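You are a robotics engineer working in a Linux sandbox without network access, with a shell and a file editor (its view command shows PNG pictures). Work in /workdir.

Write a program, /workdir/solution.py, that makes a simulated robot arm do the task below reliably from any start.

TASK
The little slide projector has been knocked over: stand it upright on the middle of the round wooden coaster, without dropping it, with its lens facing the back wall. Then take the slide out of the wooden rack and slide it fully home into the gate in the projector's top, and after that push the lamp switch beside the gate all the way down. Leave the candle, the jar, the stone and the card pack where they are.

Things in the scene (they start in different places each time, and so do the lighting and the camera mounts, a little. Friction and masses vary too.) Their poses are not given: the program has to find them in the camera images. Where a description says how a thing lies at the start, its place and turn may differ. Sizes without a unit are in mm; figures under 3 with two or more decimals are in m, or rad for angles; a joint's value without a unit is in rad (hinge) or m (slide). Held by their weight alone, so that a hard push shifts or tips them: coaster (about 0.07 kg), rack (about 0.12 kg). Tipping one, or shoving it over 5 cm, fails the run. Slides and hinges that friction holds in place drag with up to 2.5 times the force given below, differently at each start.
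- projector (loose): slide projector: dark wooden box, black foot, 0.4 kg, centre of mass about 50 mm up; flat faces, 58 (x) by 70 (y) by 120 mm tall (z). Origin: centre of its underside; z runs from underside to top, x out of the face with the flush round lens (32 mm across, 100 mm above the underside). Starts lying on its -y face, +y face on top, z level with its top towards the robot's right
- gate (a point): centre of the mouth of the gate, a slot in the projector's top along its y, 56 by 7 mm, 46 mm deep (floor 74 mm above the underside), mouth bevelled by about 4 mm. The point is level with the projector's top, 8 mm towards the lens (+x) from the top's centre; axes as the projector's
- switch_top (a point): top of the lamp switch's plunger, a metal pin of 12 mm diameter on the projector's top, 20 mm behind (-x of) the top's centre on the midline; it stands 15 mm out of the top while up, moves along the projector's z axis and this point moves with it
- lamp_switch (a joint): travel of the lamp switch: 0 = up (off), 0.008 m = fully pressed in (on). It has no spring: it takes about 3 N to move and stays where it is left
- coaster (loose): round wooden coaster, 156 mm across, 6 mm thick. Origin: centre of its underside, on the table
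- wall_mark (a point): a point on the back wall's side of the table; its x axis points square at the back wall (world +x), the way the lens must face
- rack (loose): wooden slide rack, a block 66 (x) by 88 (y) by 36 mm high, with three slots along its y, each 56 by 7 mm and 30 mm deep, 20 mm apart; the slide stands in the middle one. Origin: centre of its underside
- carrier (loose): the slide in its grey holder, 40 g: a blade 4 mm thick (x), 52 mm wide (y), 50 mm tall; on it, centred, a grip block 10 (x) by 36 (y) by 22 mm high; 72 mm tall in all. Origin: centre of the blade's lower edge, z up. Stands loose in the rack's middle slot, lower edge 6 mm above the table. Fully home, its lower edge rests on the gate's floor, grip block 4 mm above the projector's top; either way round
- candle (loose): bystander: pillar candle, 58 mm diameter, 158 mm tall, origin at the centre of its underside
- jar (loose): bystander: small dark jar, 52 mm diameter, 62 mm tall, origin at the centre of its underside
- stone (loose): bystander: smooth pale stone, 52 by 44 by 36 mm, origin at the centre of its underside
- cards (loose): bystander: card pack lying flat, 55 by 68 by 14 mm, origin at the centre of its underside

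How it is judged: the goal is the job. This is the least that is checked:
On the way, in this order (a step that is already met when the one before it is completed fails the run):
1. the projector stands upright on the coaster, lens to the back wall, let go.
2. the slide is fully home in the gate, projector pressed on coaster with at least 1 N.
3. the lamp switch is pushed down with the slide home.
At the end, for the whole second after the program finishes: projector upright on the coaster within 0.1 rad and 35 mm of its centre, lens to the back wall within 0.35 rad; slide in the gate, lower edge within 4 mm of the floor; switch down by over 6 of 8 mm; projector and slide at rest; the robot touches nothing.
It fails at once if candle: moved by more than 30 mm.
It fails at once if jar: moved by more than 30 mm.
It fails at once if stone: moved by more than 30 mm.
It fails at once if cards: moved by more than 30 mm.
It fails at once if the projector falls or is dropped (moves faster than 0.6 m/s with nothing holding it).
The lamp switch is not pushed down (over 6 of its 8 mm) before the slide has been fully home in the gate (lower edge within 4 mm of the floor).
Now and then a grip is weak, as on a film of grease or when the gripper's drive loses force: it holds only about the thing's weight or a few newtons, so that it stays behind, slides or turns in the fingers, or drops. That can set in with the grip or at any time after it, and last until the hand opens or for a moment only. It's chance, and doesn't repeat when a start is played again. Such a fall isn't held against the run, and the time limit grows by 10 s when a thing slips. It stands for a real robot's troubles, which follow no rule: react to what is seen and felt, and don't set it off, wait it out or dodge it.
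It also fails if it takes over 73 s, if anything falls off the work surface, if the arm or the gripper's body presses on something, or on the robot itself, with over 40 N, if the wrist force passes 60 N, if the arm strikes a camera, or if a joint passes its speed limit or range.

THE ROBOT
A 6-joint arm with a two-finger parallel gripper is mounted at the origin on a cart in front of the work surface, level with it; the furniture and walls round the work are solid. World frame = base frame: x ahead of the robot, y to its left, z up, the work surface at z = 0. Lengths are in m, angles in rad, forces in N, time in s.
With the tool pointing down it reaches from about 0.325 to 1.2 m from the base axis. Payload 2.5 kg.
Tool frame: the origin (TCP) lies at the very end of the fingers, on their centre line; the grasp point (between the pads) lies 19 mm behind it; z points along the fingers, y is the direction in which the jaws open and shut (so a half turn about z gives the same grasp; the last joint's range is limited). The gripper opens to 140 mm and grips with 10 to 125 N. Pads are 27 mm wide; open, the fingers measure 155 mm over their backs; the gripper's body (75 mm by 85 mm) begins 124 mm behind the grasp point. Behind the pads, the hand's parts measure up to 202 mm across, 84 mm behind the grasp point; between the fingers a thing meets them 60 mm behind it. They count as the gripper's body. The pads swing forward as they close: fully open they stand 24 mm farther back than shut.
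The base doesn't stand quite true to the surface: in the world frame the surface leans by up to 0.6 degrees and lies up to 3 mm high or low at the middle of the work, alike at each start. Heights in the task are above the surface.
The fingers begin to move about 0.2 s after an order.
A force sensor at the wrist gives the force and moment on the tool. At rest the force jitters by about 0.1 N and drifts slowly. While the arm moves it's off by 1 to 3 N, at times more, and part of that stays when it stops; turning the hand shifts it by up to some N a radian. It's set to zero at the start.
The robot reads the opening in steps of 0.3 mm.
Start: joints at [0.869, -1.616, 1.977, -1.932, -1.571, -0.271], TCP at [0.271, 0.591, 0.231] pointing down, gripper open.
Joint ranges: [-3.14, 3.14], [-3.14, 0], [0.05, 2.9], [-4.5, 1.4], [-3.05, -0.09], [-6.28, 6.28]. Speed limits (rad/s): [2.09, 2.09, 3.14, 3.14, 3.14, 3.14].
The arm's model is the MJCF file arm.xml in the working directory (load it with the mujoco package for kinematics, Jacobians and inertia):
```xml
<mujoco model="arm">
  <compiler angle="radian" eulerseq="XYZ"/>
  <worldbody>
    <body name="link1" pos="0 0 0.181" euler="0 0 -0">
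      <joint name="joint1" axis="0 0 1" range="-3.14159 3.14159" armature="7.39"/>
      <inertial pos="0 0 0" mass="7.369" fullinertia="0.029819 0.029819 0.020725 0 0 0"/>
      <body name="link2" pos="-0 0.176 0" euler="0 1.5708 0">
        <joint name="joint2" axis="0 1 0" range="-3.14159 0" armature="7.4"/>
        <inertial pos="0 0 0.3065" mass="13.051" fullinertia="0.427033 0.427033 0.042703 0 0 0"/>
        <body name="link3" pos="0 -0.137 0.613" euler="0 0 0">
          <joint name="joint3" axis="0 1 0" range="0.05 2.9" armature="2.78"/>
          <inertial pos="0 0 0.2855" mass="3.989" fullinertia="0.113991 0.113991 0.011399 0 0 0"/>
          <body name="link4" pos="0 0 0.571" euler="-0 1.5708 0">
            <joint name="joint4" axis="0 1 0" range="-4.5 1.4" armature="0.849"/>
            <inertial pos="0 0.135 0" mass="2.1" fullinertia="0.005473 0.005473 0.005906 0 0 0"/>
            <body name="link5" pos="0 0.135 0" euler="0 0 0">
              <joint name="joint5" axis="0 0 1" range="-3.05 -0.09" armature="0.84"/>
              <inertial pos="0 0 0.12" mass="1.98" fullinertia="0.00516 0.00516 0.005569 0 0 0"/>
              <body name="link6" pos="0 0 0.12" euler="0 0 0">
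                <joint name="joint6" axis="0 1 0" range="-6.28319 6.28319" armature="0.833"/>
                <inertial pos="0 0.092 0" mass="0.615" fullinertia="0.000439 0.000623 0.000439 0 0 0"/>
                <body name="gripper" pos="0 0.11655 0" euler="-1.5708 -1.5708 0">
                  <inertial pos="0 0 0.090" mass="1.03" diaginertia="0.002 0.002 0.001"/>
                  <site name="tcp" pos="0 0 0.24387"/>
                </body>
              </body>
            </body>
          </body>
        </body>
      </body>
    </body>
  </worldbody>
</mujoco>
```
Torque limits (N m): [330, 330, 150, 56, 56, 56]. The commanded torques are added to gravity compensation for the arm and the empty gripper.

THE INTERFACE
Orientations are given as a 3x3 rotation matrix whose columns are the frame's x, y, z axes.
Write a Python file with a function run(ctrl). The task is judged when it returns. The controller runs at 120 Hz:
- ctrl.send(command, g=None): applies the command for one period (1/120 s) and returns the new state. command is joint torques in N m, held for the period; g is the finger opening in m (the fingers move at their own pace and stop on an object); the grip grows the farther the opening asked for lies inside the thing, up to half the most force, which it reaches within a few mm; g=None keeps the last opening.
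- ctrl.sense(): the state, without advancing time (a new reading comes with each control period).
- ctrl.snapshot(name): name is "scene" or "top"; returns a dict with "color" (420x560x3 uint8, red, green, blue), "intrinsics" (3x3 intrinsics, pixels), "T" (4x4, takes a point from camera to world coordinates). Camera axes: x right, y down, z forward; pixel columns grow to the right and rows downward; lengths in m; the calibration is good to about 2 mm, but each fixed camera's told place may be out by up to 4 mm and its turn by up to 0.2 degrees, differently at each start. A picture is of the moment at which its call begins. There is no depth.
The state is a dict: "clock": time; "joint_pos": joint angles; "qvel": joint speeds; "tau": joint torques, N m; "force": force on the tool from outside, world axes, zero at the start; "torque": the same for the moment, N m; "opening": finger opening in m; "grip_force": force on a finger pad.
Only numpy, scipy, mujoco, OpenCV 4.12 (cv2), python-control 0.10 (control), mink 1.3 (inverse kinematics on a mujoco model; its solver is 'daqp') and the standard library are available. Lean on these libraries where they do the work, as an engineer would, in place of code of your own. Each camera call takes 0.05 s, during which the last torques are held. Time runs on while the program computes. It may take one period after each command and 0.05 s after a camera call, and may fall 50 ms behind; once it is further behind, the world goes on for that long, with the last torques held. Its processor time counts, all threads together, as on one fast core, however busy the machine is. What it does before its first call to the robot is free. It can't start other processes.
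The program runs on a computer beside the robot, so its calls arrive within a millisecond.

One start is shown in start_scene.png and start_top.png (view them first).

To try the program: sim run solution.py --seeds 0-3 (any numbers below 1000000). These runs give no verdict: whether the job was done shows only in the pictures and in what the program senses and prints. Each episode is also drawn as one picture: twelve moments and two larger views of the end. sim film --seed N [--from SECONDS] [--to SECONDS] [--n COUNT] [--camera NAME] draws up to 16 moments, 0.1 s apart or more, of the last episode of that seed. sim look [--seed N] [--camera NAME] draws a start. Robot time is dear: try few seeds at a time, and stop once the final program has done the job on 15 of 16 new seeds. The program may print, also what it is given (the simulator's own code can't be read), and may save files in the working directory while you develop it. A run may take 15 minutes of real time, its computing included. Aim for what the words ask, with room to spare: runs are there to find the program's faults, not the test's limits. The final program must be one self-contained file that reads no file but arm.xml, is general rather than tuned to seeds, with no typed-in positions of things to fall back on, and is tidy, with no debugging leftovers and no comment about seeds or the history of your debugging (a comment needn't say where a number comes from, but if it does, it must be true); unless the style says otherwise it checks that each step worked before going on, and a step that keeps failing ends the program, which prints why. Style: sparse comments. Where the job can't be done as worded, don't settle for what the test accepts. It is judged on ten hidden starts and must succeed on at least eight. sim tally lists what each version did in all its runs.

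View /workdir/start_scene.png

View /workdir/start_top.png

```bash
cd /workdir; ls -la; cat arm.xml | head -5; sim --help; nproc; python -V
```

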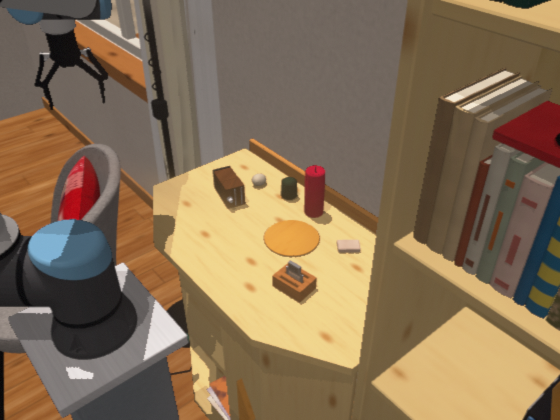

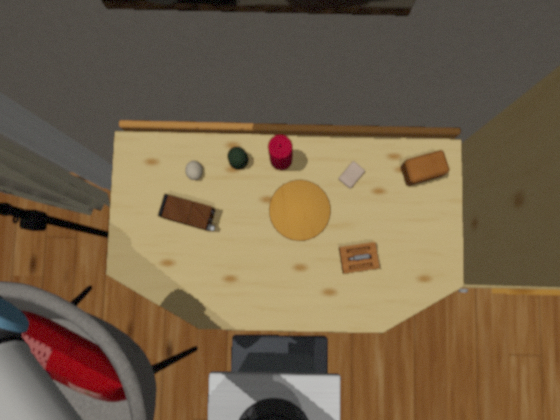

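```text
total 636
drwxr-xr-x  3 agent agent   4096 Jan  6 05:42 .
drwxr-xr-x 23 root  root    4096 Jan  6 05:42 ..
-rw-r--r--  1 agent agent   1916 Jan  1  1970 arm.xml
drwxr-xr-x  2 agent agent   4096 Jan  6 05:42 pics
-rw-r--r--  1 agent agent 290838 Jan  1  1970 start_scene.png
-rw-r--r--  1 agent agent 339634 Jan  1  1970 start_top.png
<mujoco model="arm">
  <compiler angle="radian" eulerseq="XYZ"/>
  <worldbody>
    <body name="link1" pos="0 0 0.181" euler="0 0 -0">
      <joint name="joint1" axis="0 0 1" range="-3.14159 3.14159" armature="7.39"/>
usage: sim [-h] {run,look,film,tally} ...

positional arguments:
  {run,look,film,tally}

options:
  -h, --help            show this help message and exit
4
Python 3.13.15
```

```bash
cd /workdir; sim run -h; sim look -h; sim film -h; for s in 1 2 3 4 5 6; do sim look --seed $s; done; ls pics
```

```text
usage: sim run [-h] [--seeds SEEDS] [--film] program

positional arguments:
  program

options:
  -h, --help     show this help message and exit
  --seeds SEEDS
  --film
usage: sim look [-h] [--seed SEED] [--camera CAMERA]

options:
  -h, --help       show this help message and exit
  --seed SEED
  --camera CAMERA
usage: sim film [-h] [--seed SEED] [--from START] [--to STOP] [--n N]
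                [--camera CAMERA]

options:
  -h, --help       show this help message and exit
  --seed SEED
  --from START
  --to STOP
  --n N
  --camera CAMERA
picture: /workdir/pics/look_1.png
picture: /workdir/pics/look_2.png
picture: /workdir/pics/look_3.png
picture: /workdir/pics/look_4.png
picture: /workdir/pics/look_5.png
picture: /workdir/pics/look_6.png
look_1.png
look_2.png
look_3.png
look_4.png
look_5.png
look_6.png
```

```bash
cd /workdir; mkdir -p data; cat > grab.py <<'E'
import numpy as np, pickle, os, time
def run(ctrl):
    s=ctrl.sense()
    d={n:ctrl.snapshot(n) for n in ("scene","top")}
    d['s']=s
    k=len(os.listdir('/workdir/data'))
    pickle.dump(d,open('/workdir/data/g%02d.pkl'%k,'wb'))
    print(k,s)
    for n in ("scene","top"): print(d[n]['intrinsics'],d[n]['T'])
E
sim run grab.py --seeds 0-1; ls data; python -c "
import cv2;print(cv2.imread('pics/look_1.png').shape)"
```

View /workdir/pics/look_1.png

```text
seed 0: ran (1.4 s)
  peaks (forces smoothed over 0.04 s; joint_speed as a share of its limit): {'wrist_N': 0.42, 'joint_speed': 0.0}
  printed:
    1 {'clock': 0.0, 'joint_pos': array([ 0.86897285, -1.61594934,  1.97836103, -1.93159812, -1.57079853,
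           -0.27107812]), 'qvel': array([ 8.23912735e-04, -4.77873869e-04, -1.66535315e-03, -6.88492487e-04,
           -1.37039863e-03, -5.42416006e-05]), 'tau': array([-2.92244955e-01, -4.03509406e+01, -4.46235767e+01, -4.27518951e+00,
           -2.61180784e-02,  8.36883122e-03]), 'force': array([0., 0., 0.]), 'torque': array([-5.32105513e-05, -7.48689456e-04,  4.52890038e-04]), 'grip_force': 0.0, 'opening': 0.14013}
    [[539.40485947   0.         280.78099654]
     [  0.         539.40485947 208.42127053]
     [  0.           0.           1.        ]] [[ 0.7683229  -0.40012297  0.49958136 -0.19092017]
     [-0.63911676 -0.43717987  0.63277447 -0.9557097 ]
     [-0.03478069 -0.80546594 -0.5916206   0.9464636 ]
     [ 0.          0.          0.          1.        ]]
    [[557.00450451   0.         293.55474749]
     [  0.         557.00450451 211.82905029]
     [  0.           0.           1.        ]] [[ 0.00406277 -0.99322052  0.11617438  0.40855037]
     [-0.99997773 -0.00342008  0.00573094 -0.01363368]
     [-0.00529476 -0.11619507 -0.9932123   1.3923888 ]
     [ 0.          0.          0.          1.        ]]
seed 1: ran (1.4 s)
  peaks (forces smoothed over 0.04 s; joint_speed as a share of its limit): {'wrist_N': 0.42, 'joint_speed': 0.0}
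  printed:
    0 {'clock': 0.0, 'joint_pos': array([ 0.86900925, -1.61591598,  1.97831027, -1.93163435, -1.57078825,
           -0.27098184]), 'qvel': array([-3.09406691e-04,  3.21037286e-04, -1.42363566e-03, -7.46165929e-05,
            1.78327557e-03,  1.37574725e-03]), 'tau': array([-2.87694476e-01, -4.03784573e+01, -4.46131909e+01, -4.27207321e+00,
           -2.92985263e-03,  1.95162590e-02]), 'force': array([0., 0., 0.]), 'torque': array([0.00867774, 0.00578482, 0.00326987]), 'grip_force': 0.0, 'opening': 0.14013}
    [[539.40485947   0.         280.78099654]
     [  0.         539.40485947 208.42127053]
     [  0.           0.           1.        ]] [[ 0.77338383 -0.38060069  0.50697195 -0.1755873 ]
     [-0.63382957 -0.44944748  0.6294895  -0.93794291]
     [-0.01172688 -0.80817082 -0.58883139  0.95108912]
     [ 0.          0.          0.          1.        ]]
    [[557.00450451   0.         293.55474749]
     [  0.         557.00450451 211.82905029]
     [  0.           0.           1.        ]] [[-1.92911422e-02 -9.95617361e-01  9.15091377e-02  4.10782899e-01]
     [-9.99813195e-01  1.93195406e-02 -5.75554755e-04 -2.50575974e-02]
     [-1.19488220e-03 -9.15031464e-02 -9.95804070e-01  1.38939584e+00]
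     [ 0.00000000e+00  0.00000000e+00  0.00000000e+00  1.00000000e+00]]
2 run
g00.pkl
g01.pkl
(420, 560, 3)
```

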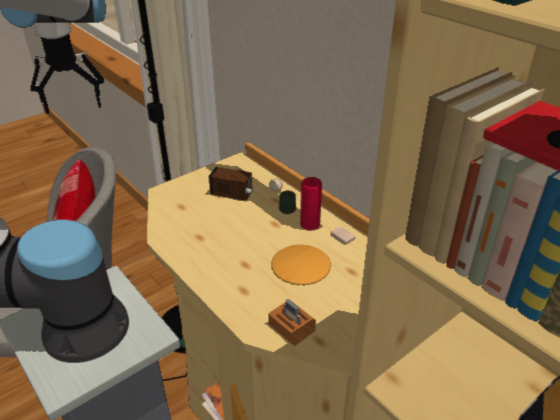

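```bash
cd /workdir; mv data/g01.pkl data/s000.pkl; mv data/g00.pkl data/s001.pkl; cat > grab.py <<'E'
import pickle
def run(ctrl):
    d={n:ctrl.snapshot(n) for n in ("scene","top")}
    d['top2']=ctrl.snapshot('top')
    pickle.dump(d,open('/workdir/data/new.pkl','wb'))
E
for s in $(seq 2 13); do sim run grab.py --seeds $s >/dev/null; mv data/new.pkl data/s$(printf %03d $s).pkl; done
cat > mont.py <<'E'
import pickle,glob,cv2,numpy as np
fs=sorted(glob.glob('data/s*.pkl'))[:12]
for n,(a,b,c,d) in dict(top=(110,340,95,475),scene=(130,360,130,410)).items():
    ims=[cv2.resize(pickle.load(open(f,'rb'))[n]['color'][a:b,c:d,::-1],None,fx=1.6,fy=1.6,interpolation=cv2.INTER_CUBIC) for f in fs]
    k=3 if n=='top' else 4
    cv2.imwrite(f'pics/m_{n}.png',np.vstack([np.hstack(ims[i:i+k]) for i in range(0,12,k)]))
d=pickle.load(open(fs[3],'rb'));print(np.std(d['top']['color'].astype(float)-d['top2']['color']))
E
python mont.py
```

View /workdir/pics/m_top.png

View /workdir/pics/m_scene.png

```text
3.1309252134704955
```

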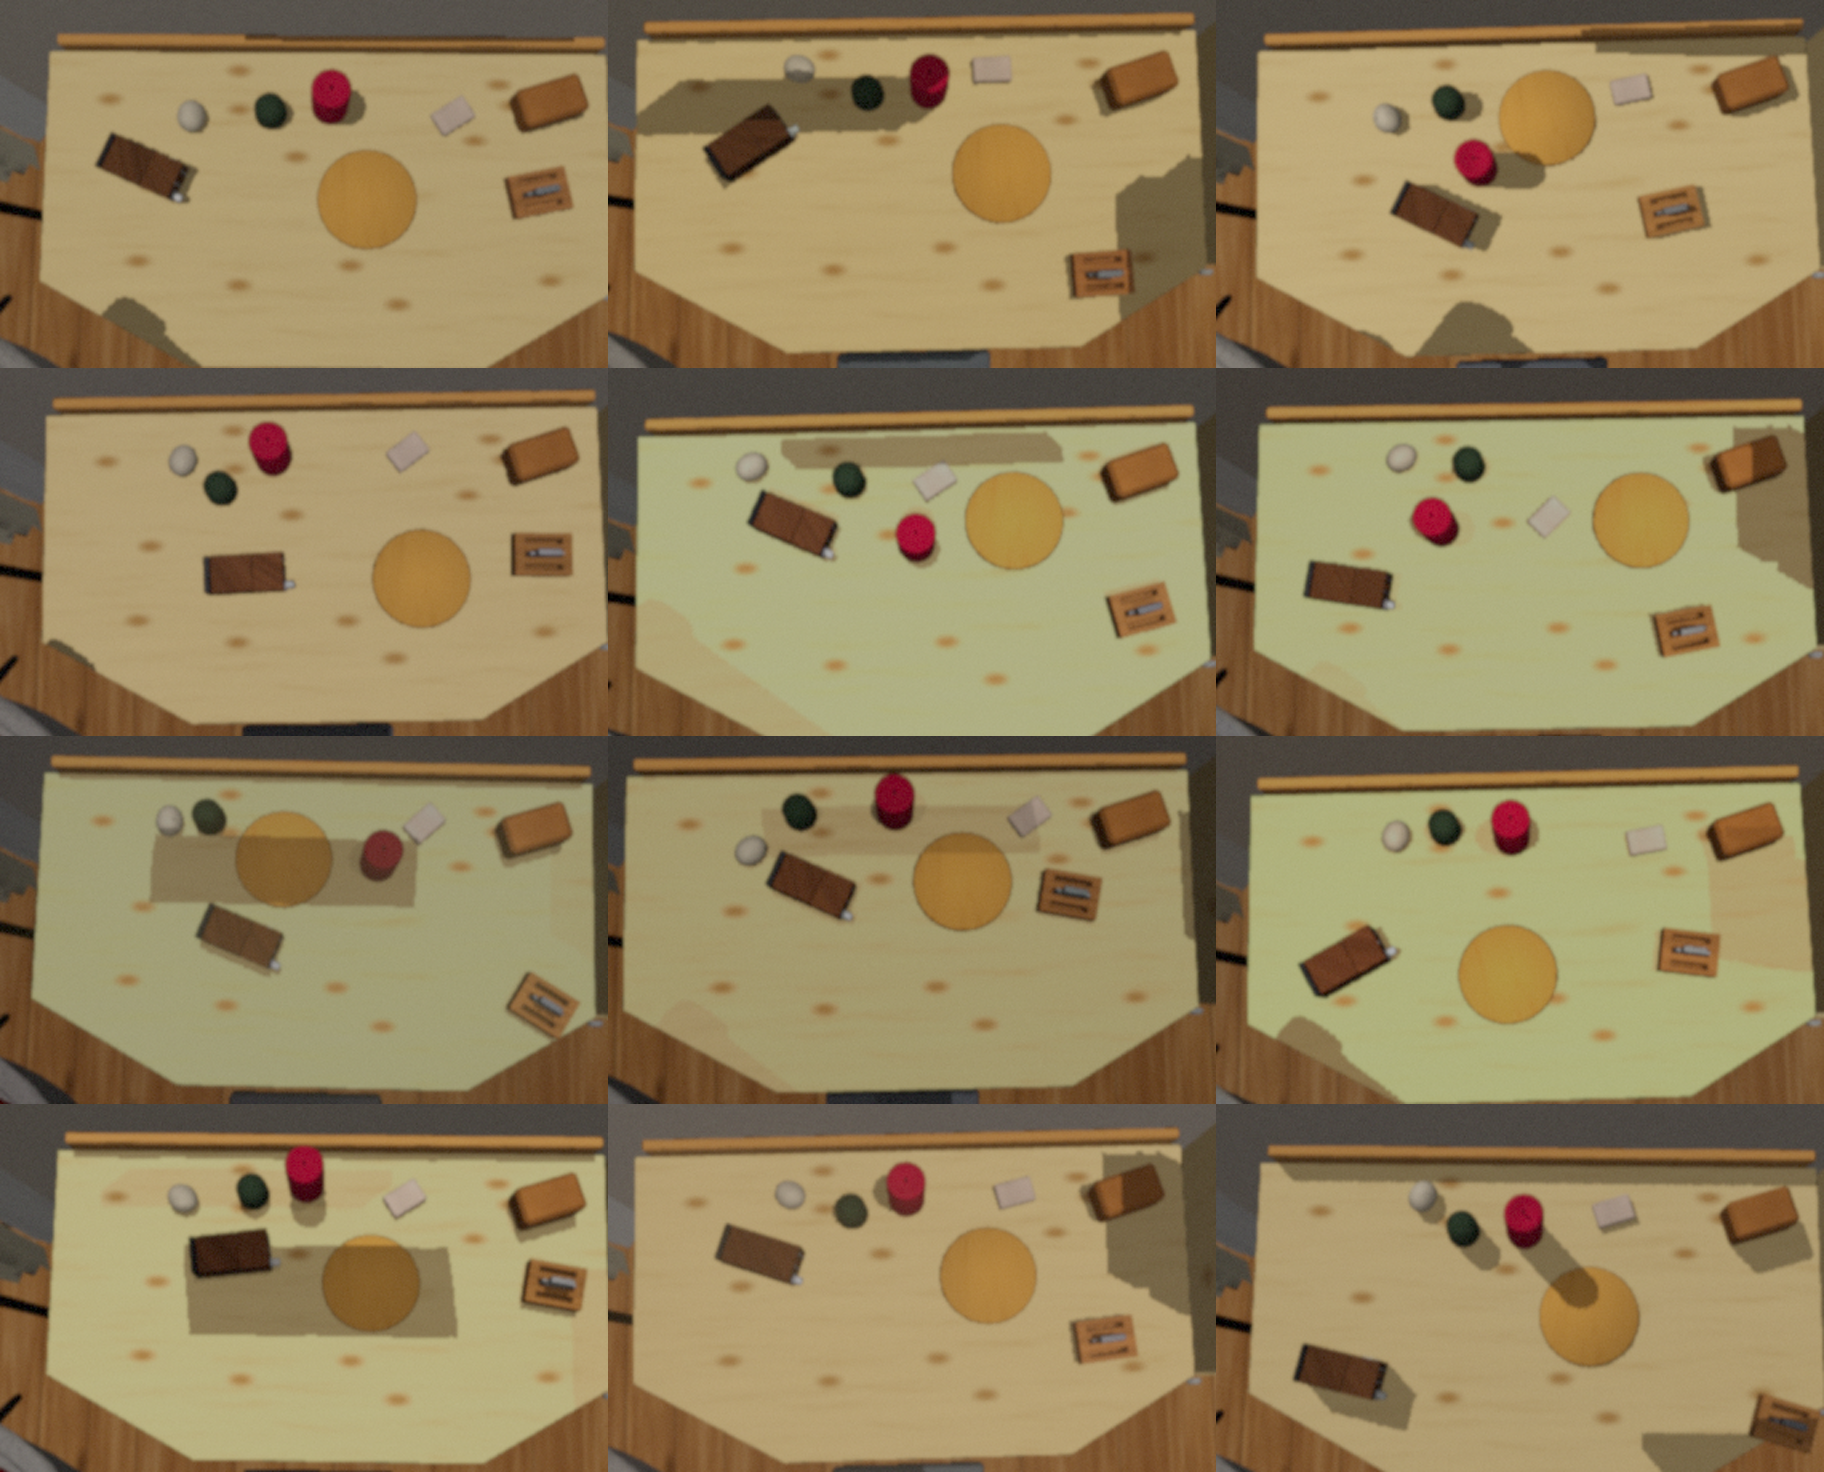

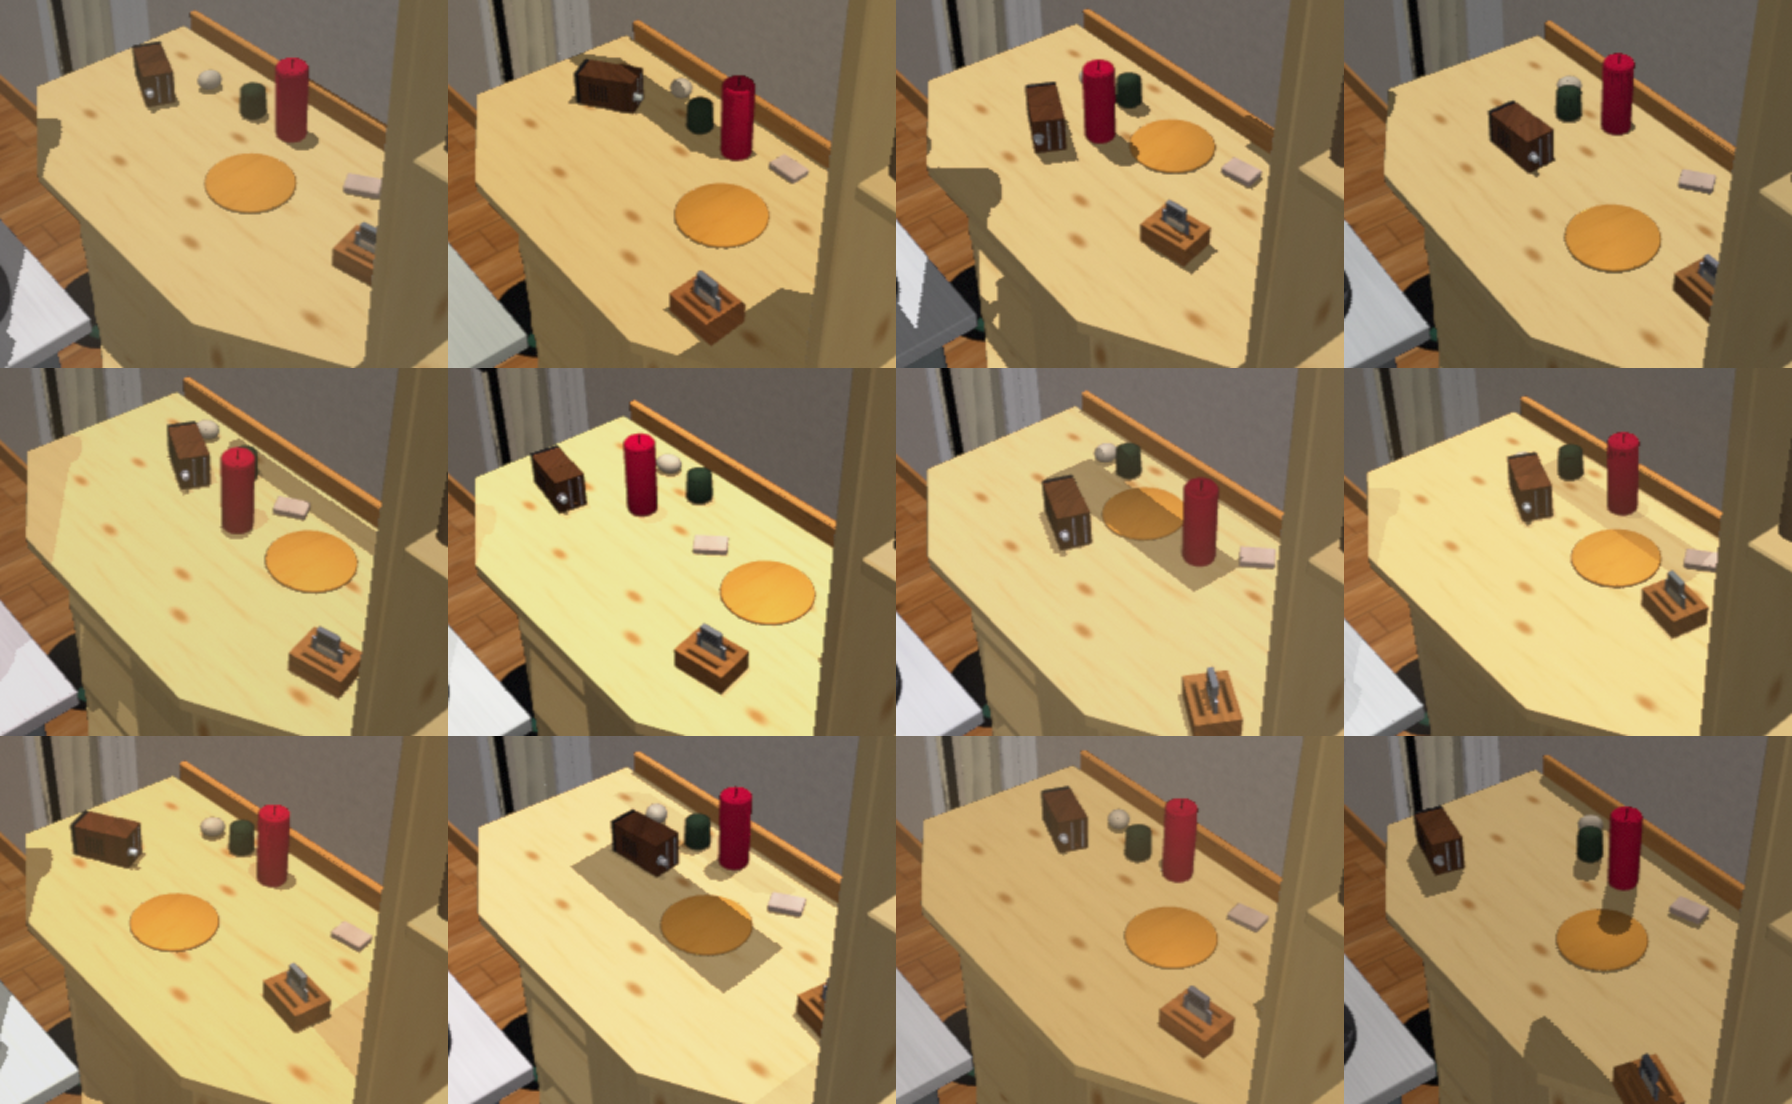

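```bash
cd /workdir; cat > z.py <<'E'
import pickle,glob,cv2,numpy as np
def back(c,u,v,z):
    K,T=c['intrinsics'],c['T'];d=T[:3,:3]@np.linalg.solve(K,[u,v,1.]);return T[:3,3]+d*(z-T[2,3])/d[2]
def proj(c,P):
    K,T=c['intrinsics'],c['T'];p=(np.array(P)-T[:3,3])@T[:3,:3]@K.T;return p[...,:2]/p[...,2:]
if __name__=='__main__':
  rows=[]
  for s,pp,rr in [(0,(146,166),(540,192)),(2,(1435-1216,213),(1672-1216,211)),(6,(240,937-736),(543,1004-736)),(9,(231,1253-1104),(555,1285-1104)),(11,(1341-1216,1372-1104),(1785-1216,1422-1104))]:
    d=pickle.load(open('data/s%03d.pkl'%s,'rb'));r=[]
    for p in (pp,rr):
        P=back(d['top'],95+p[0]/1.6,110+p[1]/1.6,.04);print(s,P)
        for n in ('top','scene'):
            u,v=proj(d[n],P).astype(int)
            r.append(cv2.resize(d[n]['color'][v-36:v+36,u-36:u+36,::-1],None,fx=5,fy=5,interpolation=cv2.INTER_CUBIC))
    rows.append(np.hstack(r))
  cv2.imwrite('pics/z.png',np.vstack(rows))
  d=pickle.load(open('data/s003.pkl','rb'))
  ims=[]
  for n in('top','scene'):
    im=cv2.resize(d[n]['color'][...,::-1],None,fx=2,fy=2,interpolation=cv2.INTER_CUBIC)
    for x in np.arange(.2,.91,.1):
      for y in np.arange(-.6,.61,.1):
        u,v=proj(d[n],[x,y,0])*2+.5;cv2.circle(im,(int(u),int(v)),2,(255,0,0) if abs(y)>.01 and abs(x-.5)>.01 else (0,0,255),-1)
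    ims.append(im)
  cv2.imwrite('pics/grid.png',np.vstack(ims))
E
python z.py
```

View /workdir/pics/z.png

View /workdir/pics/grid.png

```text
0 [0.56110238 0.2566293  0.04      ]
0 [ 0.52340706 -0.34393484  0.04      ]
2 [0.47683762 0.13633574 0.04      ]
2 [ 0.46904116 -0.22942335  0.04      ]
6 [0.4837241  0.09134317 0.04      ]
6 [ 0.3915133  -0.37564416  0.04      ]
9 [0.57836722 0.13244831 0.04      ]
9 [ 0.5326029 -0.3688886  0.04     ]
11 [0.40870768 0.27190168 0.04      ]
11 [ 0.34111425 -0.39208519  0.04      ]
```

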